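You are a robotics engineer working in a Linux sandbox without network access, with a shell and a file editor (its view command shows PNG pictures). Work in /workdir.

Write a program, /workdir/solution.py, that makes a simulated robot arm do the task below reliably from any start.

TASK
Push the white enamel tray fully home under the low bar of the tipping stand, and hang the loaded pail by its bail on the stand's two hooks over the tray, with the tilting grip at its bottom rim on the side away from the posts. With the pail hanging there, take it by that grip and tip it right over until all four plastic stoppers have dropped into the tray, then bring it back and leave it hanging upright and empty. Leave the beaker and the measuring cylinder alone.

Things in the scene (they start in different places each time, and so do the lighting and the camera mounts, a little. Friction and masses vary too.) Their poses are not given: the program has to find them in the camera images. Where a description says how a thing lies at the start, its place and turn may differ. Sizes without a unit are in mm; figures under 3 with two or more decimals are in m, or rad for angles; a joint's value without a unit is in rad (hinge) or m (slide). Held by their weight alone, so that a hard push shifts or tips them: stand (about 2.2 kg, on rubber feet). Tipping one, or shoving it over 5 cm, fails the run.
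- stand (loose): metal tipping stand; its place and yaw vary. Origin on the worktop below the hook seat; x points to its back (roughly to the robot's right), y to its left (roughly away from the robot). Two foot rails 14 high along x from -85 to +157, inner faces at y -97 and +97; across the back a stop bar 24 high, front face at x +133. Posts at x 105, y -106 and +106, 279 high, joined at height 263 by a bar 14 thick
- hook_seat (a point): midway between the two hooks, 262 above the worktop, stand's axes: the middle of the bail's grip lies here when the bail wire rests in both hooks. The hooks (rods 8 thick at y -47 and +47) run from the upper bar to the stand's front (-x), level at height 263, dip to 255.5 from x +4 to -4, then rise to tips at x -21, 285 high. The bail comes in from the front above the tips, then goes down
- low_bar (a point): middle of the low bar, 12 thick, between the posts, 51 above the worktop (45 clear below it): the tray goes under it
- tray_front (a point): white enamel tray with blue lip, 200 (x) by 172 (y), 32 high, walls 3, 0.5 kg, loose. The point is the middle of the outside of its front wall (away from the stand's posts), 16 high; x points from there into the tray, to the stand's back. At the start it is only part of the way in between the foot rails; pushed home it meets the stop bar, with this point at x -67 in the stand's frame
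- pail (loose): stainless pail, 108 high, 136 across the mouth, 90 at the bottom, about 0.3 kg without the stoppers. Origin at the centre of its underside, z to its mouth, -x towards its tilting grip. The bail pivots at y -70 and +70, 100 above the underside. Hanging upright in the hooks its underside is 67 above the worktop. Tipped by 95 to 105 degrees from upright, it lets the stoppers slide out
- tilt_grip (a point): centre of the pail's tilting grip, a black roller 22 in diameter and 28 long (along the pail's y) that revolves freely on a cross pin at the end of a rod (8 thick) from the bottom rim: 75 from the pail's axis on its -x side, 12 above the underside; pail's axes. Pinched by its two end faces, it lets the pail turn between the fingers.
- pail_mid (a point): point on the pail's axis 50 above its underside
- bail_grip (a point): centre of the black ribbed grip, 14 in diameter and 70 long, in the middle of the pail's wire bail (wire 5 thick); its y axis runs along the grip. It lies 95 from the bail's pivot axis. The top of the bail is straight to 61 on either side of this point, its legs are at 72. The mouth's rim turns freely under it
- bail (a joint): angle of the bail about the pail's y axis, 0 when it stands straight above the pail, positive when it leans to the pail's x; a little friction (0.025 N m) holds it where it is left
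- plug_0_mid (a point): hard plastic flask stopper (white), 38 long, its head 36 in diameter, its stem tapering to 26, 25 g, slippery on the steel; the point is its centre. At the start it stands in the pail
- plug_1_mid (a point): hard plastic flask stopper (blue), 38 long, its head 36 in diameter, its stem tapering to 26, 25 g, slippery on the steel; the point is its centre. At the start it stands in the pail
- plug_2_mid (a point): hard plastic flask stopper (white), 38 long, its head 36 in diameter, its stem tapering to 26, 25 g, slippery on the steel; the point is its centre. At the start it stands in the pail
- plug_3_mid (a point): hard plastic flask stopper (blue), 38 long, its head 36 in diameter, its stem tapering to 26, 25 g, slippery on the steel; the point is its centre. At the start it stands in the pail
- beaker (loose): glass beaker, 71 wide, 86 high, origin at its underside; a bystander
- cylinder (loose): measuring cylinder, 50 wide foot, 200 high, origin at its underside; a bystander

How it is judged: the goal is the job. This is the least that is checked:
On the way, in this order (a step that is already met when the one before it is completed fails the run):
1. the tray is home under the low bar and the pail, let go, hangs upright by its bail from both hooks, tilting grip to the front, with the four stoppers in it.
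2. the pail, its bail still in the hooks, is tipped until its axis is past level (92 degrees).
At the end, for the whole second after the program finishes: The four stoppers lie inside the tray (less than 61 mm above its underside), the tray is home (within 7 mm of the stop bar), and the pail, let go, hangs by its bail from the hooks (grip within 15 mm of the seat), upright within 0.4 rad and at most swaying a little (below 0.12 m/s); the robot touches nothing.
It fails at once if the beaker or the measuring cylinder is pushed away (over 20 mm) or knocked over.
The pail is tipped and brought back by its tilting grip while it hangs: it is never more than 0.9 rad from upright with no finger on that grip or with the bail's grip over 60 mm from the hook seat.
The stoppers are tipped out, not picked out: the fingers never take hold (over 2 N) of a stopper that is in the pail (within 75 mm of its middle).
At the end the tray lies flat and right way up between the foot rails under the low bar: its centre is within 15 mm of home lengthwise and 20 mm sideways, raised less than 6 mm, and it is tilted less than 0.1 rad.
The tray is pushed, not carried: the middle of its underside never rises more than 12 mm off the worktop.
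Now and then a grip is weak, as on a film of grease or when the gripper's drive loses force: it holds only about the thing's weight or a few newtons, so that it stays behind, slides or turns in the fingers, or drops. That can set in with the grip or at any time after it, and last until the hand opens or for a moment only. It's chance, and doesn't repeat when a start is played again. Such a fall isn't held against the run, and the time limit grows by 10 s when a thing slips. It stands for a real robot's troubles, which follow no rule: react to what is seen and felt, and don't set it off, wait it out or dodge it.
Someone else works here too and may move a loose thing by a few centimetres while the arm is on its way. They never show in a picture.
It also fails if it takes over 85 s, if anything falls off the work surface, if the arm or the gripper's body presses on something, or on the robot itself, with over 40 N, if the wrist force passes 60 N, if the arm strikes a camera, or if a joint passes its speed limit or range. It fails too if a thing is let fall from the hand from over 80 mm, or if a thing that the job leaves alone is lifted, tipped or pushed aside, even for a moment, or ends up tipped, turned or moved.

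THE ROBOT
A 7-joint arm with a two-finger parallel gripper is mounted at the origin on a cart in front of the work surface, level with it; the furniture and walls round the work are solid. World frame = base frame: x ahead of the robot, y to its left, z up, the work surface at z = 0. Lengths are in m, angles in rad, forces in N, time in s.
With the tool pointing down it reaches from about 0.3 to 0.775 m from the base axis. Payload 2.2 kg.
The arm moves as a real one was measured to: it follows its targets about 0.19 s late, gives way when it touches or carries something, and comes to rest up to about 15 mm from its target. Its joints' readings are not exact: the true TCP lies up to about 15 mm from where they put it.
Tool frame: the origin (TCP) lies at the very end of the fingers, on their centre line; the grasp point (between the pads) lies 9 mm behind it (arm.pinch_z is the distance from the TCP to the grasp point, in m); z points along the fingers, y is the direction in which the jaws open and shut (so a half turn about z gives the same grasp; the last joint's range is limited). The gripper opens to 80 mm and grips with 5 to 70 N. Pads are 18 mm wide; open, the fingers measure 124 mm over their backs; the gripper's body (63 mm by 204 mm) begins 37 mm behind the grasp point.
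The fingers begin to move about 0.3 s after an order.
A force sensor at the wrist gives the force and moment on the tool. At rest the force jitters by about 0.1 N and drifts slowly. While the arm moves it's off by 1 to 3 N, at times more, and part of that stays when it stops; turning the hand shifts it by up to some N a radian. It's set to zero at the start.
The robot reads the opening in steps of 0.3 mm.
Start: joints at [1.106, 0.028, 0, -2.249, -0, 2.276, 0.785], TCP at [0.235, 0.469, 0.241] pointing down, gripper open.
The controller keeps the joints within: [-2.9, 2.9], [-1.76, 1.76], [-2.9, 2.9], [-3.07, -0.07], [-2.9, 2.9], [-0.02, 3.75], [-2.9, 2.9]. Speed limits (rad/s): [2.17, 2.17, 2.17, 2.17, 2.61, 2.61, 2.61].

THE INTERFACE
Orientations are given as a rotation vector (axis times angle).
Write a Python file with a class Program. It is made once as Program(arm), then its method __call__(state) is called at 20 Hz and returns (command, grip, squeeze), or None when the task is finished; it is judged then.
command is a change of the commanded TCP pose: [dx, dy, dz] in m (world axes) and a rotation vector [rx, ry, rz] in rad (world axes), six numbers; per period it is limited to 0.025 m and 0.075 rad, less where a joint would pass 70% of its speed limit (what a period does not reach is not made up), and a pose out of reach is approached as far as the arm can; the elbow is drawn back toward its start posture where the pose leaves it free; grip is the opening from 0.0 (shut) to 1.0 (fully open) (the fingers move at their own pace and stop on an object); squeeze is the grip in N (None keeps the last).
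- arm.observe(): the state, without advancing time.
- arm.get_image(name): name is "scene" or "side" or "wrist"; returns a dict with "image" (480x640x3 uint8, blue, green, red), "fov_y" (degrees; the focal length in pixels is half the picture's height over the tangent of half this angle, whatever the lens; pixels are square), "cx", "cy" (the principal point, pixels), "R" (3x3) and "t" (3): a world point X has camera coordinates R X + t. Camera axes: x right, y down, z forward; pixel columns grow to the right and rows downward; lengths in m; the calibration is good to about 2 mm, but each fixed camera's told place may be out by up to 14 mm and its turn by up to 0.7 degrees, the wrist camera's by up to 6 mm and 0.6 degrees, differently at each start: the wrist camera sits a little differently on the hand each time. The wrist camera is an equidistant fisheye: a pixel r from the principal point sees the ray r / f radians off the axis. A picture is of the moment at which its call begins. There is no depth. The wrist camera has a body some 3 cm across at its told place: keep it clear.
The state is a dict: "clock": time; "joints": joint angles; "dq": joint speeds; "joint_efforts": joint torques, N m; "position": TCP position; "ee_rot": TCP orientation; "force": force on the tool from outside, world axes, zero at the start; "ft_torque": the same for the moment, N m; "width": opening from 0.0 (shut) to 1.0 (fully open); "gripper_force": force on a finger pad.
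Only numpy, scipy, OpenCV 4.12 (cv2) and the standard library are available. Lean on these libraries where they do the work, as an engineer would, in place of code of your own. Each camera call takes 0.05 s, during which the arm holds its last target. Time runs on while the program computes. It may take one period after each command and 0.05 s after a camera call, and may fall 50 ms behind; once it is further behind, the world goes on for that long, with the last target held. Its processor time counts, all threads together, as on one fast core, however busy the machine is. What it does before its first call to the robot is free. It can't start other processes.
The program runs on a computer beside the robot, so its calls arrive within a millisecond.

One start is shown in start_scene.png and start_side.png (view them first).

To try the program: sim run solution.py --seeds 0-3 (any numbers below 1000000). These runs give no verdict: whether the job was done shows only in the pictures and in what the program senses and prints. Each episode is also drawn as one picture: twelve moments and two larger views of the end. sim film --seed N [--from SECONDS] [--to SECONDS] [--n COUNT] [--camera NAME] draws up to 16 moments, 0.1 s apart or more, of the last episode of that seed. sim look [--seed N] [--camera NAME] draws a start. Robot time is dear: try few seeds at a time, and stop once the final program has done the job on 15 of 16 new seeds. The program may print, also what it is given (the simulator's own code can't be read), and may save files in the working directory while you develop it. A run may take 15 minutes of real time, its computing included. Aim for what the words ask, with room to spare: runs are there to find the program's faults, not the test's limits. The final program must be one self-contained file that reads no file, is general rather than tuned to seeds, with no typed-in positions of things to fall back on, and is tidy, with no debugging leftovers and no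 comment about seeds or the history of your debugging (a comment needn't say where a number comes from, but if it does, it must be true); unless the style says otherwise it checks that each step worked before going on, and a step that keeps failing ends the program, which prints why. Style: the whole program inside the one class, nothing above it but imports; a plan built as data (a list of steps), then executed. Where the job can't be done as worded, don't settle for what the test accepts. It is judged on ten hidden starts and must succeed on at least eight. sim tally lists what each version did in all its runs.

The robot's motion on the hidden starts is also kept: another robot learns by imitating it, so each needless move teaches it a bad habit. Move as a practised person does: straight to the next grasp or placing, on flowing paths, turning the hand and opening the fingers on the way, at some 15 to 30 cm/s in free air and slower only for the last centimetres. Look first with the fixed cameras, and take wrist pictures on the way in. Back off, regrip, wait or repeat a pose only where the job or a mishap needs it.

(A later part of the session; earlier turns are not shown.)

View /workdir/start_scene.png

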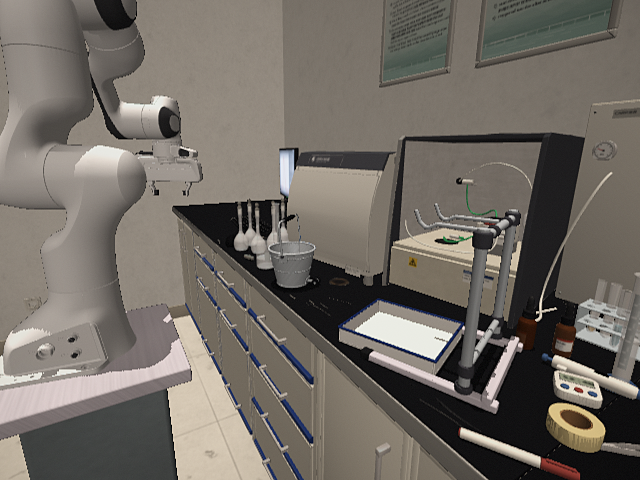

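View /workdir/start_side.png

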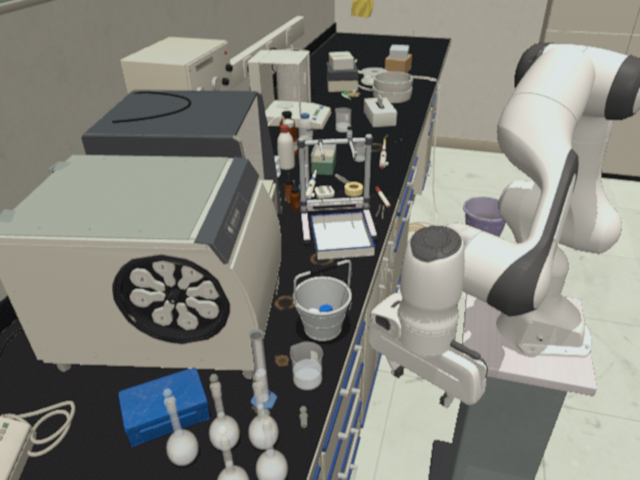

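View /workdir/pics/z.png

```text
seed 2: ran (37.03 s, 0.28 s of it while the program computed)
  peaks (forces smoothed over 0.04 s; joint_speed as a share of its limit): {'wrist_N': 13.21, 'joint_speed': 0.58}
  printed:
    15.8 s, pinch grip: the tray is not home
    21.4 s, pinch grip: the tray is not home
    survey@0.0 take pail@0.4 hang pail@4.4 push tray@8.6 pinch grip@13.6 REC pinch grip@15.8 push tray@16.7 pinch grip@19.2 REC pinch grip@21.4 push tray@22.3 pinch grip@24.9 tip pail@27.9 bring back@31.3 withdraw@33.7
    data/run_21338619.pkl q7 -1.26..1.21
seed 2 drawn, picture: /workdir/pics/film_21_2.png
1 run
 5.58  13 hang pail  pail    0.89  510.7  -11.7  195.0 |  -89.5    0.3   -0.4    0.5   8ms
 5.58  13 hang pail  stand S 0.92  575.9 -289.2   14.1 |  -81.6    0.0   -0.2    0.0  44ms
 5.88  14 hang pail  pail    0.86  526.3  -81.5  201.1 |  -86.3   -0.4   -4.4    0.0  16ms
 5.88  14 hang pail  stand   0.79  573.6 -291.0   14.3 |  -81.4    0.0   -0.5    0.0  20ms
 5.88  14 hang pail  stand S 0.51  571.1 -276.9   12.6 |  -78.9   -0.3   -0.2    0.0  49ms
 6.17  15 hang pail  pail    0.85  542.9 -142.6  215.2 |  -83.8   -0.2   -4.0    0.4  16ms
 6.17  15 hang pail  stand   0.71  571.2 -293.4   12.3 |  -81.7   -0.2   -0.9    0.0  12ms
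 6.17  15 hang pail  stand S 0.71  571.3 -293.4   12.3 |  -81.7   -0.2   -0.9    0.0  47ms
 6.47  16 hang pail  pail    0.83  553.5 -188.7  221.6 |  -82.6    0.0   -4.1    0.1   8ms
 6.47  16 hang pail  stand   0.87  569.6 -295.1    8.3 |  -81.6   -0.2   -1.8    0.0  12ms
 6.78  17 hang pail  pail    0.82  559.4 -225.2  221.1 |  -82.2    0.4   -3.6   -0.3  12ms
 6.78  17 hang pail  stand   0.82  568.3 -295.9    7.4 |  -81.5   -0.3   -1.9    0.0  12ms
 7.08  18 hang pail  pail    0.83  562.8 -262.0  219.8 |  -81.9    0.1   -3.3   -0.1  12ms
 7.08  18 hang pail  stand   0.79  567.2 -296.4    6.3 |  -81.6   -0.4   -2.0    0.0  24ms
 7.08  18 hang pail  stand S 0.79  567.2 -296.4    6.3 |  -81.6   -0.4   -2.0    0.0  44ms
 7.38  19 hang pail  pail    0.77  565.4 -283.9  210.4 |  -81.9    0.2   -2.9   -0.0  12ms
 7.38  19 hang pail  pail  S 0.77  565.4 -283.9  210.4 |  -81.9    0.2   -2.9   -0.0  36ms
 7.38  19 hang pail  stand   0.82  566.3 -295.6    5.8 |  -81.6   -0.6   -1.9    0.0  16ms
 8.32  20 hang pail  pail    0.61  566.6 -291.3  173.0 |  -82.8   -0.7    2.3   -2.5  12ms
 8.32  20 hang pail  pail  S 0.61  566.4 -284.9  167.9 |  -82.6   -1.1  -15.5    2.0  36ms
 8.32  20 hang pail  stand   0.87  567.0 -294.3    5.7 |  -81.5   -0.5   -1.9    0.0  16ms
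 8.62  21 hang pail  pail    0.72  567.6 -294.6  168.6 |  -82.8   -0.4   -7.4   -3.7  21ms
 8.62  21 hang pail  pail  S 0.67  567.3 -300.6  169.2 |  -82.2    0.4   -8.7   -7.3  59ms
 8.62  21 hang pail  stand   0.88  567.1 -295.2    5.6 |  -81.5   -0.4   -2.0    0.0  28ms
 9.62  22 push tray  tray  S 0.99  556.8 -156.1   13.2 |  -82.9   -0.4   -2.0    0.0 218ms
 9.62  22 push tray  stand   0.71  570.5 -295.7    9.2 |  -81.3   -0.1   -2.0    0.0  24ms
 9.62  22 push tray  stand S 0.72  570.5 -295.7    9.2 |  -81.3   -0.1   -2.0    0.0  48ms
 9.93  23 push tray  tray    1.00  558.7 -153.5   14.1 |  -82.8    0.0   -1.9    0.0   8ms
 9.93  23 push tray  stand   0.76  573.2 -293.8   10.9 |  -81.3    0.1   -2.1    0.0  19ms
 9.93  23 push tray  stand S 0.74  573.3 -293.7   11.0 |  -81.4    0.1   -2.0    0.0  36ms
10.22  24 push tray  tray    1.00  559.8 -150.6   13.1 |  -82.6    0.3   -1.9    0.0  10ms
10.22  24 push tray  stand   0.91  575.5 -291.6   11.4 |  -81.2    0.4   -2.1    0.0  14ms
10.53  25 push tray  tray    1.00  560.7 -146.6   11.3 |  -82.4    0.6   -1.8    0.0  22ms
10.53  25 push tray  stand   0.92  577.7 -288.2   11.1 |  -80.9    0.5   -2.1    0.0  17ms
10.82  26 push tray  tray    0.96  560.7 -143.2    9.6 |  -82.3    0.7   -1.6    0.0  12ms
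10.82  26 push tray  stand   0.00  577.7 -288.2   11.1 |  -80.9    0.5   -2.1    0.0   4ms
10.82  26 push tray  stand S 0.00  577.7 -288.2   11.1 |  -80.9    0.5   -2.1    0.0   7ms
11.12  27 push tray  tray    0.96  560.4 -139.6    8.3 |  -82.2    0.7   -1.4    0.0  12ms
11.12  27 push tray  stand   0.00  577.7 -288.2   11.1 |  -80.9    0.5   -2.1    0.0   4ms
11.12  27 push tray  stand S 0.00  577.7 -288.2   11.1 |  -80.9    0.5   -2.1    0.0   7ms
13.72  28 pinch grip tray    0.86  570.5 -208.6    8.9 |  -81.0    0.5   -1.4    0.0  12ms
13.72  28 pinch grip stand   0.55  575.8 -282.0   10.3 |  -80.6    0.7   -2.0    0.0  20ms
13.72  28 pinch grip stand S 0.67  572.2 -287.4    6.8 |  -79.8    0.3   -2.0    0.0  40ms
13.72  28 pinch grip pail  S 0.88  577.5 -291.7  168.8 |  -81.1    0.3   -0.2    0.0  26ms
14.03  29 pinch grip tray    0.95  570.1 -209.4    9.0 |  -80.8    0.4   -1.4    0.0  16ms
14.03  29 pinch grip stand   0.00  572.2 -287.4    6.8 |  -79.8    0.3   -2.0    0.0   9ms
14.03  29 pinch grip stand S 0.00  572.2 -287.4    6.8 |  -79.8    0.3   -2.0    0.0   7ms
14.03  29 pinch grip pail    0.79  576.0 -290.2  169.5 |  -81.6    0.5   -1.3    0.0  12ms
14.03  29 pinch grip pail  S 0.77  579.4 -305.6  151.7 |  -80.8    0.7   11.3    0.0  40ms
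14.32  30 pinch grip tray    0.95  569.6 -209.5    8.7 |  -80.7    0.4   -1.3    0.0  14ms
14.32  30 pinch grip stand   0.00  572.2 -287.4    6.8 |  -79.8    0.3   -2.0    0.0   4ms
14.32  30 pinch grip stand S 0.00  572.2 -287.4    6.8 |  -79.8    0.3   -2.0    0.0   4ms
14.32  30 pinch grip pail    0.82  576.0 -287.6  171.0 |  -81.2    0.4   -2.9    0.0  14ms
14.62  31 pinch grip tray    0.91  568.8 -209.6    8.0 |  -80.7    0.3   -1.3    0.0   8ms
14.62  31 pinch grip stand   0.00  572.2 -287.4    6.8 |  -79.8    0.3   -2.0    0.0   4ms
14.62  31 pinch grip stand S 0.00  572.2 -287.4    6.8 |  -79.8    0.3   -2.0    0.0   8ms
14.62  31 pinch grip pail    0.74  574.2 -281.9  170.7 |  -80.6    0.2   -2.7    0.0  12ms
14.62  31 pinch grip pail  S 0.75  571.8 -278.4  173.0 |  -81.3    0.5   -4.5    0.0  28ms
14.93  32 pinch grip tray    0.91  568.7 -209.3    7.8 |  -80.6    0.3   -1.3    0.0  12ms
14.93  32 pinch grip stand   0.00  572.2 -287.4    6.8 |  -79.8    0.3   -2.0    0.0   4ms
14.93  32 pinch grip stand S 0.00  572.2 -287.4    6.8 |  -79.8    0.3   -2.0    0.0   4ms
14.93  32 pinch grip pail    0.75  575.7 -284.8  169.2 |  -79.9    0.3   -1.3    0.0  11ms
14.93  32 pinch grip pail  S 0.71  574.7 -278.6  174.0 |  -79.8    0.3   -5.2    0.0  24ms
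15.22  33 pinch grip tray    0.91  569.5 -208.6    8.3 |  -80.8    0.3   -1.3    0.0  12ms
15.22  33 pinch grip stand   0.00  572.2 -287.4    6.8 |  -79.8    0.3   -2.0    0.0   4ms
15.22  33 pinch grip stand S 0.00  572.2 -287.4    6.8 |  -79.8    0.3   -2.0    0.0   8ms
15.22  33 pinch grip pail    0.77  577.1 -288.0  168.8 |  -80.0    0.5   -0.6    0.0  12ms
15.22  33 pinch grip pail  S 0.82  578.8 -293.1  164.6 |  -79.7    0.4    2.5    0.0  32ms
15.53  34 pinch grip tray    0.89  569.3 -209.3    8.2 |  -80.8    0.3   -1.4    0.0   8ms
15.53  34 pinch grip stand   0.00  572.2 -287.4    6.8 |  -79.8    0.3   -2.0    0.0   4ms
15.53  34 pinch grip stand S 0.00  572.2 -287.4    6.8 |  -79.8    0.3   -2.0    0.0   4ms
15.53  34 pinch grip pail    0.79  577.1 -294.1  165.5 |  -80.8    0.5    1.7    0.0  12ms
15.53  34 pinch grip pail  S 0.79  577.1 -294.1  165.5 |  -80.8    0.5    1.7    0.0  23ms
16.77  35 push tray  tray  S 0.96  570.5 -209.3   11.0 |  -80.8    0.5   -1.3    0.0  36ms
16.77  35 push tray  stand   0.63  576.6 -284.6    8.8 |  -80.3    0.6   -1.7    0.0  12ms
16.77  35 push tray  stand S 0.71  576.9 -283.4    9.6 |  -80.6    0.6   -1.6    0.0  32ms
17.07  36 push tray  tray    0.97  570.0 -209.3   10.5 |  -80.7    0.5   -1.2    0.0   8ms
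17.07  36 push tray  stand   0.00  576.9 -283.4    9.6 |  -80.6    0.6   -1.6    0.0   4ms
17.07  36 push tray  stand S 0.00  576.9 -283.4    9.6 |  -80.6    0.6   -1.6    0.0   4ms
17.38  37 push tray  tray    0.93  570.1 -208.3    8.5 |  -80.9    0.5   -1.3    0.0  15ms
17.38  37 push tray  stand   0.00  576.9 -283.4    9.6 |  -80.6    0.6   -1.6    0.0   4ms
17.38  37 push tray  stand S 0.00  576.9 -283.4    9.6 |  -80.6    0.6   -1.6    0.0   4ms
19.32  38 pinch grip tray    0.87  570.6 -208.1    9.1 |  -81.0    0.5   -1.3    0.0  16ms
19.32  38 pinch grip stand   0.58  575.3 -280.7    9.3 |  -80.6    0.4   -1.2    0.0  24ms
19.32  38 pinch grip stand S 0.56  573.7 -285.0    8.0 |  -80.4    0.4   -1.4    0.0  40ms
19.32  38 pinch grip pail  S 0.85  579.8 -292.5  165.7 |  -80.0   -0.1    2.2    0.0  28ms
19.62  39 pinch grip tray    0.94  570.0 -208.7    9.1 |  -80.7    0.4   -1.3    0.0  12ms
19.62  39 pinch grip stand   0.00  576.9 -283.4    9.6 |  -80.6    0.6   -1.6    0.0   8ms
19.62  39 pinch grip stand S 0.00  576.9 -283.4    9.6 |  -80.6    0.6   -1.6    0.0   4ms
19.62  39 pinch grip pail    0.76  580.2 -293.5  163.9 |  -79.5    0.1    3.3    0.0  16ms
19.62  39 pinch grip pail  S 0.74  580.7 -295.8  161.9 |  -79.5    0.0    4.7    0.0  40ms
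19.93  40 pinch grip tray    0.95  569.5 -209.0    8.8 |  -80.7    0.4   -1.2    0.0  16ms
19.93  40 pinch grip stand   0.00  576.9 -283.4    9.6 |  -80.6    0.6   -1.6    0.0   4ms
19.93  40 pinch grip stand S 0.00  576.9 -283.4    9.6 |  -80.6    0.6   -1.6    0.0   8ms
19.93  40 pinch grip pail    0.77  579.9 -295.6  163.1 |  -79.8    0.1    3.3    0.0  12ms
19.93  40 pinch grip pail  S 0.69  581.4 -298.6  159.3 |  -79.2    0.1    6.0    0.0  42ms
20.23  41 pinch grip tray    0.94  568.8 -209.5    8.0 |  -80.6    0.4   -1.3    0.0  16ms
20.23  41 pinch grip stand   0.00  576.9 -283.4    9.6 |  -80.6    0.6   -1.6    0.0   4ms
20.23  41 pinch grip stand S 0.00  576.9 -283.4    9.6 |  -80.6    0.6   -1.6    0.0   8ms
20.23  41 pinch grip pail    0.74  576.1 -291.5  161.0 |  -80.2    0.4    4.7    0.0  16ms
20.23  41 pinch grip pail  S 0.78  575.8 -279.0  171.4 |  -79.0    0.1   -3.0    0.0  40ms
20.52  42 pinch grip tray    0.84  568.5 -209.1    7.8 |  -80.5    0.4   -1.3    0.0  20ms
20.52  42 pinch grip stand   0.00  576.9 -283.4    9.6 |  -80.6    0.6   -1.6    0.0   7ms
20.52  42 pinch grip stand S 0.00  576.9 -283.4    9.6 |  -80.6    0.6   -1.6    0.0   8ms
20.52  42 pinch grip pail    0.78  576.4 -284.0  169.2 |  -79.4    0.2   -1.2    0.0  16ms
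20.52  42 pinch grip pail  S 0.76  576.3 -283.6  169.5 |  -79.4    0.2   -1.5    0.0  45ms
20.82  43 pinch grip tray    0.93  569.5 -208.2    8.4 |  -80.8    0.3   -1.3    0.0  12ms
20.82  43 pinch grip stand   0.00  576.9 -283.4    9.6 |  -80.6    0.6   -1.6    0.0   8ms
20.82  43 pinch grip stand S 0.00  576.9 -283.4    9.6 |  -80.6    0.6   -1.6    0.0   8ms
20.82  43 pinch grip pail    0.80  578.3 -287.7  168.2 |  -79.3    0.4   -0.1    0.0  16ms
21.12  44 pinch grip tray    0.90  569.2 -208.7    8.4 |  -80.7    0.4   -1.2    0.0  16ms
21.12  44 pinch grip stand   0.00  576.9 -283.4    9.6 |  -80.6    0.6   -1.6    0.0   7ms
21.12  44 pinch grip stand S 0.00  576.9 -283.4    9.6 |  -80.6    0.6   -1.6    0.0   7ms
21.12  44 pinch grip pail    0.80  578.6 -289.8  167.5 |  -79.3    0.4    0.4    0.0  16ms
22.38  45 push tray  tray  S 0.95  570.6 -210.2   10.8 |  -80.7    0.5   -1.4    0.0  36ms
22.38  45 push tray  stand   0.84  576.9 -282.7   10.2 |  -80.5    0.7   -1.4    0.0  20ms
22.68  46 push tray  tray    0.96  570.3 -209.9   10.4 |  -80.7    0.5   -1.3    0.0  19ms
22.68  46 push tray  stand   0.00  576.9 -282.7   10.2 |  -80.5    0.7   -1.4    0.0   4ms
22.68  46 push tray  stand S 0.00  576.9 -282.7   10.2 |  -80.5    0.7   -1.4    0.0   8ms
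22.98  47 push tray  tray    0.75  570.1 -208.2    8.7 |  -80.9    0.5   -1.3    0.0  12ms
22.98  47 push tray  tray  S 0.75  570.0 -208.2    8.6 |  -80.8    0.6   -1.2    0.0  43ms
22.98  47 push tray  stand   0.00  576.9 -282.7   10.2 |  -80.5    0.7   -1.4    0.0   8ms
22.98  47 push tray  stand S 0.00  576.9 -282.7   10.2 |  -80.5    0.7   -1.4    0.0   8ms
25.07  48 pinch grip tray    0.87  570.3 -207.8    9.1 |  -80.9    0.5   -1.2    0.0  16ms
25.07  48 pinch grip stand   0.61  575.1 -280.4    9.1 |  -80.6    0.3   -1.0    0.0  20ms
25.07  48 pinch grip stand S 0.61  575.1 -280.4    9.1 |  -80.6    0.3   -1.0    0.0  44ms
25.07  48 pinch grip pail  S 0.90  577.7 -291.2  169.0 |  -80.9    0.3   -0.3    0.0  28ms
25.38  49 pinch grip tray    0.94  569.9 -208.2    9.3 |  -80.7    0.4   -1.2    0.0  16ms
25.38  49 pinch grip stand   0.00  575.1 -280.4    9.1 |  -80.6    0.3   -1.0    0.0   8ms
25.38  49 pinch grip stand S 0.00  575.1 -280.4    9.1 |  -80.6    0.3   -1.0    0.0   4ms
25.38  49 pinch grip pail    0.85  576.5 -288.9  170.7 |  -81.3    0.5   -2.2    0.0  15ms
25.68  50 pinch grip tray    0.95  569.4 -208.8    8.9 |  -80.7    0.4   -1.1    0.0  16ms
25.68  50 pinch grip stand   0.00  575.1 -280.4    9.1 |  -80.6    0.3   -1.0    0.0   4ms
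25.68  50 pinch grip stand S 0.00  575.1 -280.4    9.1 |  -80.6    0.3   -1.0    0.0   8ms
25.68  50 pinch grip pail    0.81  576.0 -286.7  171.6 |  -81.1    0.5   -3.3    0.0  12ms
25.98  51 pinch grip tray    0.90  568.8 -209.1    8.1 |  -80.7    0.3   -1.2    0.0  12ms
25.98  51 pinch grip stand   0.00  575.1 -280.4    9.1 |  -80.6    0.3   -1.0    0.0   4ms
25.98  51 pinch grip stand S 0.00  575.1 -280.4    9.1 |  -80.6    0.3   -1.0    0.0   8ms
25.98  51 pinch grip pail    0.80  573.2 -282.6  170.9 |  -81.4    0.4   -2.9    0.0  12ms
26.27  52 pinch grip tray    0.80  568.6 -208.7    8.0 |  -80.6    0.3   -1.2    0.0  12ms
26.27  52 pinch grip stand   0.00  575.1 -280.4    9.1 |  -80.6    0.3   -1.0    0.0   8ms
26.27  52 pinch grip stand S 0.00  575.1 -280.4    9.1 |  -80.6    0.3   -1.0    0.0   4ms
26.27  52 pinch grip pail    0.76  573.2 -284.6  170.2 |  -81.5    0.6   -2.1    0.0  12ms
26.27  52 pinch grip pail  S 0.78  573.4 -284.6  170.3 |  -81.4    0.6   -2.2    0.0  36ms
26.57  53 pinch grip tray    0.86  569.3 -208.1    8.4 |  -80.7    0.3   -1.2    0.0  16ms
26.57  53 pinch grip stand   0.00  575.1 -280.4    9.1 |  -80.6    0.3   -1.0    0.0   8ms
26.57  53 pinch grip stand S 0.00  575.1 -280.4    9.1 |  -80.6    0.3   -1.0    0.0   8ms
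26.57  53 pinch grip pail    0.80  574.7 -287.0  169.5 |  -81.4    0.6   -1.1    0.0  16ms
26.57  53 pinch grip pail  S 0.85  574.8 -287.7  169.2 |  -81.4    0.7   -0.9    0.0  44ms
26.88  54 pinch grip tray    0.91  569.1 -208.6    8.4 |  -80.7    0.3   -1.2    0.0  16ms
26.88  54 pinch grip stand   0.00  575.1 -280.4    9.1 |  -80.6    0.3   -1.0    0.0   4ms
26.88  54 pinch grip stand S 0.00  575.1 -280.4    9.1 |  -80.6    0.3   -1.0    0.0   8ms
26.88  54 pinch grip pail    0.81  575.7 -289.3  168.8 |  -80.9    0.7   -0.6    0.0  16ms
29.12  55 tip pail   pail    0.72  575.3 -256.2  176.7 |  -80.7    0.3   63.9   11.5  16ms
29.12  55 tip pail   pail  S 0.78  575.2 -256.2  174.4 |  -80.8    0.2   65.1   11.5  40ms
29.43  56 tip pail   pail    0.78  572.9 -257.7  180.4 |  -80.9    1.5   78.2   11.5  16ms
29.43  56 tip pail   pail  S 0.84  572.8 -257.1  180.4 |  -80.8    1.4   78.2   11.5  48ms
29.73  57 tip pail   pail    0.81  572.4 -258.8  179.9 |  -81.0    1.5   86.0   11.5  16ms
30.02  58 tip pail   pail    0.83  571.8 -258.7  180.7 |  -80.9    1.2   89.4   11.5  20ms
< truncated lines 169-203 >
....  6.1] F [ 1.8  0.2 -4. ] w 13.1 40
 5.97 hang pail  g [-142.9   -4.4  300.6] h [-189.1  -12.5  290. ] [-1.2  0.   0.1] trim [1.9 2.7 6.6] F [ 0.1 -0.4 -4.5] w 13.1 40
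 6.17 hang pail  g [-106.6   -1.7  309. ] h [-147.5   -7.7  301.9] [-1.2  0.1  0.1] trim [2.5 2.  6.9] F [-0.3 -0.  -4. ] w 13.1 40
 6.42 hang pail  g [-76.6  -1.5 309.1] h [-106.8   -4.8  307.2] [-0.4  0.1 -0. ] trim [3.1 1.7 7.1] F [ 0.5 -0.1 -4.4] w 13.1 40
 6.67 hang pail  g [-43.2   0.2 312.3] h [-72.7  -1.6 311.4] [-0.4  0.   0. ] trim [3.6 1.5 7.6] F [ 0.1 -0.4 -5. ] w 13.1 40
 6.92 hang pail  g [-15.6   0.1 310.6] h [-40.8  -1.6 310.6] [-0.4 -0.2 -0.1] trim [4.  1.2 8. ] F [ 0.6  0.1 -3.6] w 13.1 40
 7.17 hang pail  g [ -3.1   0.2 300. ] h [-13.1  -2.  309. ] [-0.3 -0.1  0.1] trim [4.6 1.  8.5] F [ 0.5  0.1 -4.2] w 13.1 40
 7.38 hang pail  g [ -0.4  -0.  279.2] h [ -1.2  -2.3 300.2] [-0.4  0.1  0.2] trim [5.1 1.3 8.7] F [-0.  -0.7 -3.2] w 13.1 40
 7.62 hang pail  g [  0.1   0.1 269. ] h [  1.6  -0.  273.4] [-0.3  0.4  0.9] trim [5.2 1.8 9.3] F [ 0.3 -0.3 -4.9] w 13.1 40
 7.83 hang pail  g [  0.2   0.1 264.3] h [  1.    1.8 264.5] [-0.2  0.6  0.9] trim [ 5.   2.1 10.8] F [-0.9 -2.2 -0.6] w 13.1 40
 8.03 hang pail  g [  0.2   0.1 264.3] h [  1.    2.  264.5] [-0.2  0.8  0.7] trim [ 5.   2.1 10.8] F [-0.8 -2.8  0.1] w 13.1 40
 8.22 hang pail  g [  0.2   0.1 264.3] h [  1.2   2.4 264.5] [-0.3  1.1  0.5] trim [ 5.   2.1 10.8] F [ 0.4 -0.8 -0. ] w 15.1 0
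 8.47 hang pail  g [  2.3  -0.7 284.3] h [  2.1   4.4 266.4] [-0.1  1.  -0.2] trim [ 2.9  2.2 10.4] F [ 0.6  0.2 -0.7] w 38.5 0
 8.72 push tray  g [  0.5  -0.4 320.5] h [  4.3   5.7 299.5] [-0.5  0.1 -1.5] trim [1.3 2.3 9.6] F [ 0.7  1.  -1.2] w 59.1 0
 8.93 push tray  g [-13.   -0.5 336.4] h [  1.2   2.8 335.4] [-5.1 -0.5 -2.8] trim [0.6 2.4 7.6] F [ 0.8 -0.8  0.4] w 60.1 0
 9.12 push tray  g [-38.3  -0.5 329.1] h [-15.9   3.7 350.3] [-10.   -0.6  -3.8] trim [0.  1.7 4.8] F [ 1.1 -0.   1. ] w 60.1 0
 9.32 push tray  g [-67.4  -0.3 313.7] h [-36.7   3.9 336.4] [-12.3  -0.2  -3.6] trim [-0.5  1.2  3.6] F [0.6 0.5 0.1] w 60.1 0
 9.53 push tray  g [-96.5  -0.2 298.3] h [-62.7   6.1 316.2] [-12.8  -0.   -3.3] trim [-1.1  1.2  3.4] F [ 1.1 -0.3 -0.9] w 60.1 0
 9.78 push tray  g [-126.6   -1.7  279.4] h [-100.1    6.8  293.2] [-10.8  -0.1  -2.8] trim [-2.1  1.2  3.3] F [ 0.1 -0.  -0.6] w 60.1 0
10.03 push tray  g [-142.5   -2.5  248.7] h [-126.4    4.3  275.8] [-8.3 -0.4 -4. ] trim [-3.1  1.4  3.1] F [-1.1  0.   0.9] w 60.1 0
10.22 push tray  g [-150.4   -1.4  209.1] h [-140.8    0.2  251.1] [-9.  -0.4 -5.9] trim [-3.8  1.4  2.7] F [ 0.5 -0.1  1. ] w 60.1 0
10.47 push tray  g [-160.3    0.9  168.2] h [-153.4   -2.8  205.4] [-7.2  0.4 -5.5] trim [-3.7  1.1  2.8] F [ 0.2 -0.4 -0.3] w 60.1 0
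10.72 push tray  g [-165.9    1.1  122.9] h [-160.6   -4.4  162.8] [-4.8  0.2 -3.3] trim [-3.4  0.9  3.1] F [-0.9  0.1 -0.1] w 60.1 0
10.97 push tray  g [-173.1    2.2   80.9] h [-169.3   -4.9  116.5] [-2.7  0.2 -2.1] trim [-2.7  0.7  3.2] F [-0.4  0.6  0.1] w 60.1 0
11.22 push tray  g [-179.     2.8   49. ] h [-177.8   -5.7   76.2] [-1.4  0.1 -1.6] trim [-1.5  0.4  3.1] F [-0.  -0.  -0.1] w 60.1 0
11.43 push tray  g [-182.6    3.1   30.1] h [-181.1   -2.1   54.3] [-1.1 -0.  -1.1] trim [-0.4  0.1  2.3] F [-0.4  0.3  0.3] w 60.1 0
11.62 push tray  g [-168.1    2.6   25.5] h [-183.6   -0.4   35.9] [-0.6  0.1 -0.6] trim [ 0.4 -0.1  1.4] F [-0.9  0.6 -0.7] w 60.1 0
11.82 push tray  g [-146.1    2.    24.8] h [-171.8    1.2   27.7] [-0.3  0.1 -0.1] trim [ 1.2 -0.4  0.6] F [-0.1 -0.  -0.1] w 60.1 0
12.03 push tray  g [-124.1    1.3   24.1] h [-150.8    2.2   27.3] [-0.1 -0.1  0. ] trim [ 1.3 -0.7  0.1] F [-3.8 -0.5  1. ] w 60.1 2
12.22 push tray  g [-102.2    0.7   23.4] h [-134.5    2.3   26.8] [ 0.2 -0.2 -0.2] trim [ 1.4 -1.9 -0.3] F [-3.5  0.5  0.3] w 60.1 2
12.43 push tray  g [-86.    0.2  22.8] h [-112.2    2.1   26. ] [ 0.3 -0.1 -0.2] trim [ 1.4 -3.5 -0.8] F [-4.6  0.   0.8] w 60.1 2
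12.62 push tray  g [-79.2   0.2  22.8] h [-91.1   0.9  25.2] [ 0.2 -0.1 -0. ] trim [ 1.4 -4.9 -1.3] F [-3.  -0.1  1.3] w 60.1 2
12.82 push tray  g [-75.2   0.1  22.8] h [-84.1   0.7  24.7] [ 0.3 -0.1  0. ] trim [ 1.4 -4.9 -1.3] F [-8.1 -2.4  4.5] w 60.1 4
13.03 push tray  g [-83.7   0.1  23.7] h [-83.9   0.7  24.8] [ 0.4 -0.1 -0. ] trim [ 1.4 -4.9 -1.3] F [-10.6  -4.1   5.3] w 60.1 5
13.22 push tray  g [-105.2    0.    37.3] h [-85.    1.   24.9] [0.7 0.  0. ] trim [ 1.3 -5.1 -1.4] F [-1.6 -1.3  0.4] w 60.1 1
13.43 push tray  g [-112.9    0.    67.2] h [-94.3   3.2  28.9] [ 0.3 -0.   0.2] trim [ 0.7 -4.3 -0.9] F [ 0.3 -0.2 -1. ] w 60.1 0
13.62 pinch grip g [-113.4   -0.4   88.2] h [-106.6    8.5   54.3] [-0.1 -0.3  0.8] trim [-0.4 -3.2  0.4] F [0.1 0.3 0.2] w 60.1 0
13.88 pinch grip g [-106.3    7.1   96.2] h [-106.5   14.6   92.4] [-0.7 -0.7  0.7] trim [-2.3 -2.5  1.2] F [-0.2 -0.   0.4] w 60.1 0
14.12 pinch grip g [-95.2   7.4  90.4] h [-102.1    8.9   98.1] [-0.7  0.   0.7] trim [-4.2 -1.4  0.8] F [-0.1  0.2 -0.3] w 60.1 0
14.32 pinch grip g [-75.9   6.8  80. ] h [-96.    6.1  94.6] [-0.2  0.2  0.2] trim [-4.1 -1.  -0.3] F [-1.2  0.6  0.1] w 60.1 0
14.57 pinch grip g [-68.1   6.5  75.6] h [-77.4   0.9  83.1] [-0.3  0.3 -0.4] trim [-3.  -1.5 -1.2] F [-0.3 -0.4  0.1] w 60.1 0
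14.82 pinch grip g [-80.9   5.9  80.8] h [-67.3   0.5  76.3] [-0.4  0.4 -0.2] trim [-0.6 -0.9 -1.8] F [ 0.6 -0.3 -0.3] w 60.1 0
15.07 pinch grip g [-95.7   5.2  86.9] h [-78.8   6.2  76.8] [ 0.3  0.1 -0.3] trim [ 0.6  0.3 -1.3] F [-0.   0.1  0. ] w 60.1 0
15.32 pinch grip g [-83.1   5.4  81.1] h [-95.6  11.3  80.5] [ 0.9 -0.2 -0.1] trim [-1.   0.9  0.7] F [-1.4  0.5  0.6] w 60.1 0
15.53 pinch grip g [-71.9   6.   76.8] h [-88.    7.7  81.3] [ 0.2 -0.2  0.1] trim [-2.3 -0.5  1.6] F [-0.2 -0.2 -0.2] w 60.1 0
15.78 REC pinch grip g [-73.8   2.3  81.8] h [-71.8   2.4  81.5] [-0.  0.  0.] trim [-1.8 -0.6  0.8] F [-0.2  0.1  0.1] w 60.1 0
15.97 REC pinch grip g [-101.3    1.1   86.8] h [-68.7   1.8  80.3] [-0.2  0.2  0.2] trim [-2.   2.   1.4] F [0.8 0.2 0.1] w 60.1 0
16.18 REC pinch grip g [-132.1   -0.2  102.2] h [-91.8   2.9  81. ] [-0.1  0.1  0.1] trim [-2.4  3.3  2.1] F [ 0.7 -0.4 -0.6] w 60.1 0
16.38 REC pinch grip g [-135.    -0.3  126.9] h [-129.6    4.6   93.8] [0.1 0.3 0.5] trim [-3.   3.6  2.9] F [-0.9  0.2 -0.7] w 60.1 0
16.57 REC pinch grip g [-128.9   -0.1  137.2] h [-140.3    6.3  122.2] [-0.1 -0.3  0.7] trim [-3.9  2.9  3.7] F [-0.4  0.1  0.4] w 60.1 0
16.77 push tray  g [-121.5   -5.3  133.3] h [-128.8   -3.8  135.9] [-0.2 -0.6  0.4] trim [-4.9  1.9  3.2] F [ 0.2 -0.4  0.3] w 60.1 0
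17.02 push tray  g [-114.4   -1.9  103.9] h [-121.1   -7.8  137.6] [-0.3 -0.3  0.2] trim [-4.5  2.2  1.7] F [-0.   0.4  0.4] w 60.1 0
17.27 push tray  g [-111.2    0.7   61.4] h [-118.9   -8.   111.9] [ 0.1 -0.3 -0.8] trim [-3.5  1.7 -0.1] F [-0.3  0.3  1.1] w 60.1 0
17.52 push tray  g [-110.1    2.1   34.6] h [-115.8   -6.7   63.6] [-0.2  0.1 -0.9] trim [-2.4  1.1 -1.5] F [-0.5 -0.3 -0.7] w 60.1 0
17.73 push tray  g [-99.2   1.6  24.2] h [-113.1   -4.5   36.6] [-0.4  0.5 -0.7] trim [-0.8  0.6 -1.9] F [-0.1 -0.2 -0.7] w 60.1 0
17.93 push tray  g [-84.4   0.6  22.1] h [-104.5   -1.4   24.2] [-0.1  0.6 -0.3] trim [ 0.4  0.3 -1.8] F [-0.6 -0.3 -0.4] w 60.1 0
18.12 push tray  g [-78.6   0.5  21.9] h [-87.3  -0.6  22.2] [-0.1  0.4  0.1] trim [ 0.9 -0.5 -1.8] F [-0.1  0.1  0. ] w 60.1 0
18.32 push tray  g [-74.6   0.4  21.7] h [-80.6  -0.7  22.2] [ 0.   0.2 -0. ] trim [ 0.9 -0.5 -1.8] F [-4.6 -1.9  2.1] w 60.1 2
18.52 push tray  g [-70.6   0.3  21.6] h [-80.4  -0.6  22.1] [ 0.1  0.2 -0. ] trim [ 0.9 -0.5 -1.8] F [-6.1 -2.8  2.4] w 60.1 3
18.73 push tray  g [-96.2   0.2  30.7] h [-80.7  -0.4  22. ] [ 0.3  0.2 -0.1] trim [ 0.9 -0.5 -1.8] F [-2.7 -1.6  1.1] w 60.1 1
18.93 push tray  g [-115.6   -0.    53. ] h [-89.4   2.6  23.8] [ 0.7  0.1 -0.1] trim [ 0.6 -0.2 -1.2] F [ 0.3  0.1 -1. ] w 60.1 0
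19.12 push tray  g [-115.4   -0.    79.6] h [-109.4    6.7   40.6] [ 0.4 -0.1  0.5] trim [-0.4  0.6  0. ] F [-0.4  0.5 -0.6] w 60.1 0
19.32 pinch grip g [-111.8   -0.4   93.1] h [-114.5    9.2   72.3] [ 0.2 -0.5  0.9] trim [-1.8  0.6  1.2] F [-0.2  0.2  0.6] w 60.1 0
19.57 pinch grip g [-103.3    1.    91.3] h [-110.9    4.6   94. ] [ 0.1 -0.7  0.5] trim [-3.6  0.5  1.4] F [-0.7 -0.4  0.2] w 60.1 0
19.82 pinch grip g [-83.6   1.1  81.2] h [-102.2    0.3   94.3] [-0.1 -0.2  0.4] trim [-4.1  0.4  0.3] F [-0.4  0.3  0.3] w 60.1 0
20.07 pinch grip g [-70.5   0.8  74.4] h [-85.7  -3.4  85.8] [ 0.1  0.1 -0.2] trim [-3.3 -0.2 -0.9] F [ 0.3 -0.2  0.1] w 60.1 0
20.32 pinch grip g [-69.7   0.4  73.5] h [-69.5  -4.9  75.8] [ 0.   0.5 -0.2] trim [-1.5 -0.5 -2. ] F [0.5 0.1 0. ] w 60.1 0
20.52 pinch grip g [-90.9  -0.7  82.6] h [-67.6  -4.   73.2] [ 0.1  0.6 -0.1] trim [ 0.6  0.3 -2.2] F [ 0.3 -0.3 -0.3] w 60.1 0
20.77 pinch grip g [-92.1  -1.4  82.3] h [-85.4   2.3  75.4] [ 0.7  0.1 -0.1] trim [ 0.2  1.5 -1.1] F [-0.6  0.2 -0.1] w 60.1 0
21.02 pinch grip g [-76.1  -0.3  75.6] h [-93.7   4.3  77.5] [ 0.9 -0.1 -0. ] trim [-2.   1.1  1.2] F [-1.3  0.6  0.3] w 60.1 0
21.27 pinch grip g [-68.2   0.2  72.7] h [-77.4  -1.9  78.7] [-0.1  0.1  0.2] trim [-2.1 -0.2  1. ] F [-0.7 -0.1 -0. ] w 60.1 0
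21.48 REC pinch grip g [-83.4  -2.6  80.8] h [-67.9  -3.9  77.8] [-0.2  0.1  0.1] trim [-2.   1.2  0.9] F [ 0.4  0.3 -0.1] w 60.1 0
21.68 REC pinch grip g [-119.3   -0.3   89.2] h [-75.8  -1.9  77.9] [-0.   0.1  0.1] trim [-2.3  3.5  1.5] F [ 1.4 -0.3  0.2] w 60.1 0
21.88 REC pinch grip g [-136.7    0.7  113.2] h [-111.6    1.9   83. ] [-0.3  0.1  0.3] trim [-2.6  4.3  2.1] F [ 0.8  0.5 -0. ] w 60.1 0
22.07 REC pinch grip g [-129.9    0.3  132.1] h [-140.     7.   105.3] [-0.4  0.   0.5] trim [-3.3  4.   2.9] F [-1.5  0.9  0.1] w 60.1 0
22.27 REC pinch grip g [-125.4    0.   139.3] h [-134.9    5.6  131.6] [-0.5 -0.4  0.4] trim [-4.3  2.9  3.2] F [ 0.1 -0.1  1.3] w 60.1 0
22.52 push tray  g [-117.3    1.4  124.5] h [-120.9   -0.7  140.8] [-0.9 -0.4  0.1] trim [-4.7  3.2  2.2] F [ 0.2 -0.1  0.5] w 60.1 0
22.77 push tray  g [-111.8    2.2   81.9] h [-120.1   -1.5  127.5] [-0.4 -0.5 -0.7] trim [-3.9  3.6  0.6] F [-0.1 -0.2  1.1] w 60.1 0
22.98 push tray  g [-109.6    2.6   46.6] h [-119.3   -3.3   93.8] [-0.1 -0.3 -1.2] trim [-3.   2.7 -1.1] F [ 0.1 -0.5 -0.1] w 60.1 0
23.23 push tray  g [-109.2    2.7   27.4] h [-115.2   -4.4   48.5] [-0.3  0.3 -1. ] trim [-1.9  1.9 -1.9] F [ 0.2  0.5 -0.2] w 60.1 0
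23.43 push tray  g [-93.1   1.3  21.9] h [-112.1   -2.7   28.3] [-0.4  0.5 -0.7] trim [-0.3  1.2 -1.9] F [-0.3 -0.  -0.4] w 60.1 0
23.62 push tray  g [-82.2   0.6  20.9] h [-100.2   -0.    21.8] [ 0.   0.5 -0.2] trim [ 0.7  0.5 -1.7] F [-0.6  0.5 -0.3] w 60.1 0
23.82 push tray  g [-77.4   0.5  20.8] h [-83.8  -0.4  21.6] [-0.1  0.3  0.1] trim [ 0.8 -0.  -1.7] F [0.5 0.  0.4] w 60.1 0
24.02 push tray  g [-73.4   0.4  20.7] h [-80.2  -0.4  21.5] [ 0.   0.2 -0. ] trim [ 0.8 -0.  -1.7] F [-4.3 -2.1  1.9] w 60.1 2
24.23 push tray  g [-69.4   0.3  20.6] h [-80.   -0.4  21.5] [ 0.1  0.2 -0. ] trim [ 0.8 -0.  -1.7] F [-5.6 -2.3  2.6] w 60.1 3
24.43 push tray  g [-88.4   0.2  26.2] h [-79.8  -0.3  21.4] [ 0.2  0.2 -0.1] trim [ 0.8 -0.  -1.7] F [-7.3 -3.9  3.8] w 60.1 4
24.62 push tray  g [-112.2    0.    45.2] h [-84.5   1.8  22.3] [ 0.7  0.2 -0. ] trim [ 0.6  0.  -1.5] F [ 1.1  0.3 -0.2] w 60.1 0
24.82 push tray  g [-115.    -0.    74.4] h [-104.3    5.2   33.6] [0.6 0.1 0.3] trim [-0.1  0.9 -0.3] F [-1.1 -0.2 -1.1] w 60.1 0
25.02 pinch grip g [-113.2   -0.7   91.4] h [-114.8    9.6   64.5] [ 0.4 -0.3  0.9] trim [-1.4  1.   1. ] F [-1.5  0.5 -0.4] w 60.1 0
25.27 pinch grip g [-101.5    1.2   91.7] h [-110.8    6.    92.3] [ 0.3 -0.7  0.6] trim [-3.2  0.7  1.4] F [-0.3 -0.3  0.3] w 60.1 0
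25.52 pinch grip g [-84.2   2.   83.5] h [-100.6    0.9   94.7] [-0.1 -0.2  0.4] trim [-4.1  0.4  0.6] F [-0.  -0.   0.5] w 60.1 0
25.77 pinch grip g [-68.5   1.8  75. ] h [-85.2  -2.2  88.3] [-0.  -0.1 -0.2] trim [-3.3 -0.  -0.7] F [ 0.1 -0.1  0.4] w 60.1 0
25.98 pinch grip g [-63.8   1.5  72. ] h [-69.8  -3.9  78.7] [-0.1  0.2 -0.3] trim [-1.8 -0.5 -2. ] F [ 0.6 -0.  -0.2] w 60.1 0
26.23 pinch grip g [-82.2   0.5  80. ] h [-62.9  -3.4  72.3] [-0.1  0.5 -0.1] trim [ 0.3  0.2 -2.4] F [ 0.1 -0.8 -0.4] w 60.1 0
26.48 pinch grip g [-89.   -0.3  82.5] h [-76.5   2.   73.8] [ 0.5  0.2 -0.1] trim [ 0.6  1.5 -1.6] F [ 0.3  0.5 -0.3] w 60.1 0
26.73 pinch grip g [-73.9   0.4  75.8] h [-88.3   5.3  76.6] [ 0.9 -0.  -0. ] trim [-1.4  1.9  0.8] F [-0.3 -0.6 -0.3] w 60.1 0
26.98 pinch grip g [-65.5   0.9  72.5] h [-76.    0.1  77.6] [-0.   0.1  0.1] trim [-1.9  0.7  0.9] F [ 0.2 -0.6 -0.4] w 60.1 0
27.18 pinch grip g [-64.2   1.   72.1] h [-66.3  -2.4  77.1] [-0.3  0.2  0.1] trim [-0.8  0.2 -0.7] F [ 0.   0.1 -0.1] w 60.1 0
27.38 pinch grip g [-64.2   1.   72.1] h [-63.3  -2.4  75. ] [-0.4  0.2  0.1] trim [ 0.8  0.7 -2.4] F [-0.2 -0.5 -0.2] w 60.1 0
27.57 pinch grip g [-64.2   1.   72.1] h [-63.4  -0.9  73. ] [-0.1  0.2  0.1] trim [ 2.   1.3 -3.2] F [ 0.2 -0.  -0.1] w 44.5 0
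27.77 pinch grip g [-64.2   1.   72.1] h [-63.5   0.6  72. ] [0.  0.1 0.1] trim [ 2.4  1.7 -3.3] F [ 0.1 -0.7  0.8] w 27.7 40
27.98 tip pail   g [-69.6   1.   75.9] h [-63.4   0.7  72. ] [0.  0.1 0.1] trim [ 2.5  2.2 -3.3] F [ 0.  -0.9  0.8] w 27.7 40
28.18 tip pail   g [-87.9   1.   91.4] h [-65.4   1.6  72.2] [0.2 0.1 0.1] trim [ 2.4  2.9 -2.8] F [ 0.9 -2.2  0.6] w 27.7 40
28.38 tip pail   g [-111.1    1.   119.1] h [-79.5   2.9  79.4] [-0.1  0.  -0.1] trim [ 1.9  4.  -1.3] F [ 0.7 -1.9 -1. ] w 27.7 40
28.57 tip pail   g [-127.6    1.   150.8] h [-105.4    6.2  104.8] [-0.9 -0.1  0.2] trim [1.2 4.7 0.3] F [-0.1 -1.9 -1.6] w 27.7 40
28.77 tip pail   g [-133.7    1.   182.7] h [-126.5    7.8  140.3] [-1.1 -0.3  0.4] trim [0.3 4.7 1.5] F [-0.8 -1.2 -1.6] w 27.7 40
28.98 tip pail   g [-126.7    1.   210.7] h [-135.1    7.1  175.7] [-0.8 -0.4  0.2] trim [-0.7  4.4  2.3] F [-0.8 -0.3 -1.8] w 27.7 40
29.23 tip pail   g [-117.9    1.   229. ] h [-126.1    4.5  212.3] [-0.4 -0.5 -0. ] trim [-1.4  4.1  2.7] F [ 0.8 -0.1 -1.3] w 27.7 40
29.43 tip pail   g [-110.6    1.   239.6] h [-116.5    2.8  229.1] [-0.  -0.8 -0.3] trim [-1.9  4.1  2.8] F [ 0.1  1.1 -2.6] w 27.7 40
29.68 tip pail   g [-105.2    1.   246.2] h [-108.3    2.1  240.5] [ 0.1 -0.8 -0.3] trim [-2.4  4.7  2.6] F [ 0.   0.7 -2.7] w 27.7 40
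29.93 tip pail   g [-99.6   1.  252. ] h [-104.1    1.8  245.7] [ 0.1 -0.6 -0.3] trim [-2.8  5.1  2.8] F [ 0.2  0.6 -3.2] w 27.7 40
30.18 tip pail   g [-93.6   1.  257.4] h [-99.    1.7 251.3] [ 0.  -0.3 -0.2] trim [-3.1  5.1  3.3] F [-0.6  0.9 -3.1] w 27.7 40
30.43 tip pail   g [-89.4   1.  260.7] h [-92.8   1.4 257.5] [ 0.  -0.2 -0.1] trim [-3.3  4.9  3.8] F [-0.3  1.  -2.8] w 27.7 40
30.62 tip pail   g [-89.4   1.  260.7] h [-88.8   1.1 261.2] [-0.1 -0.2 -0.1] trim [-3.4  4.9  3.9] F [-0.2  0.8 -2.5] w 27.7 40
30.88 tip pail   g [-89.4   1.  260.7] h [-88.6   0.3 261.5] [-0.2 -0.1 -0.1] trim [-3.2  5.3  3.5] F [-0.3  0.2 -2.4] w 27.7 40
```

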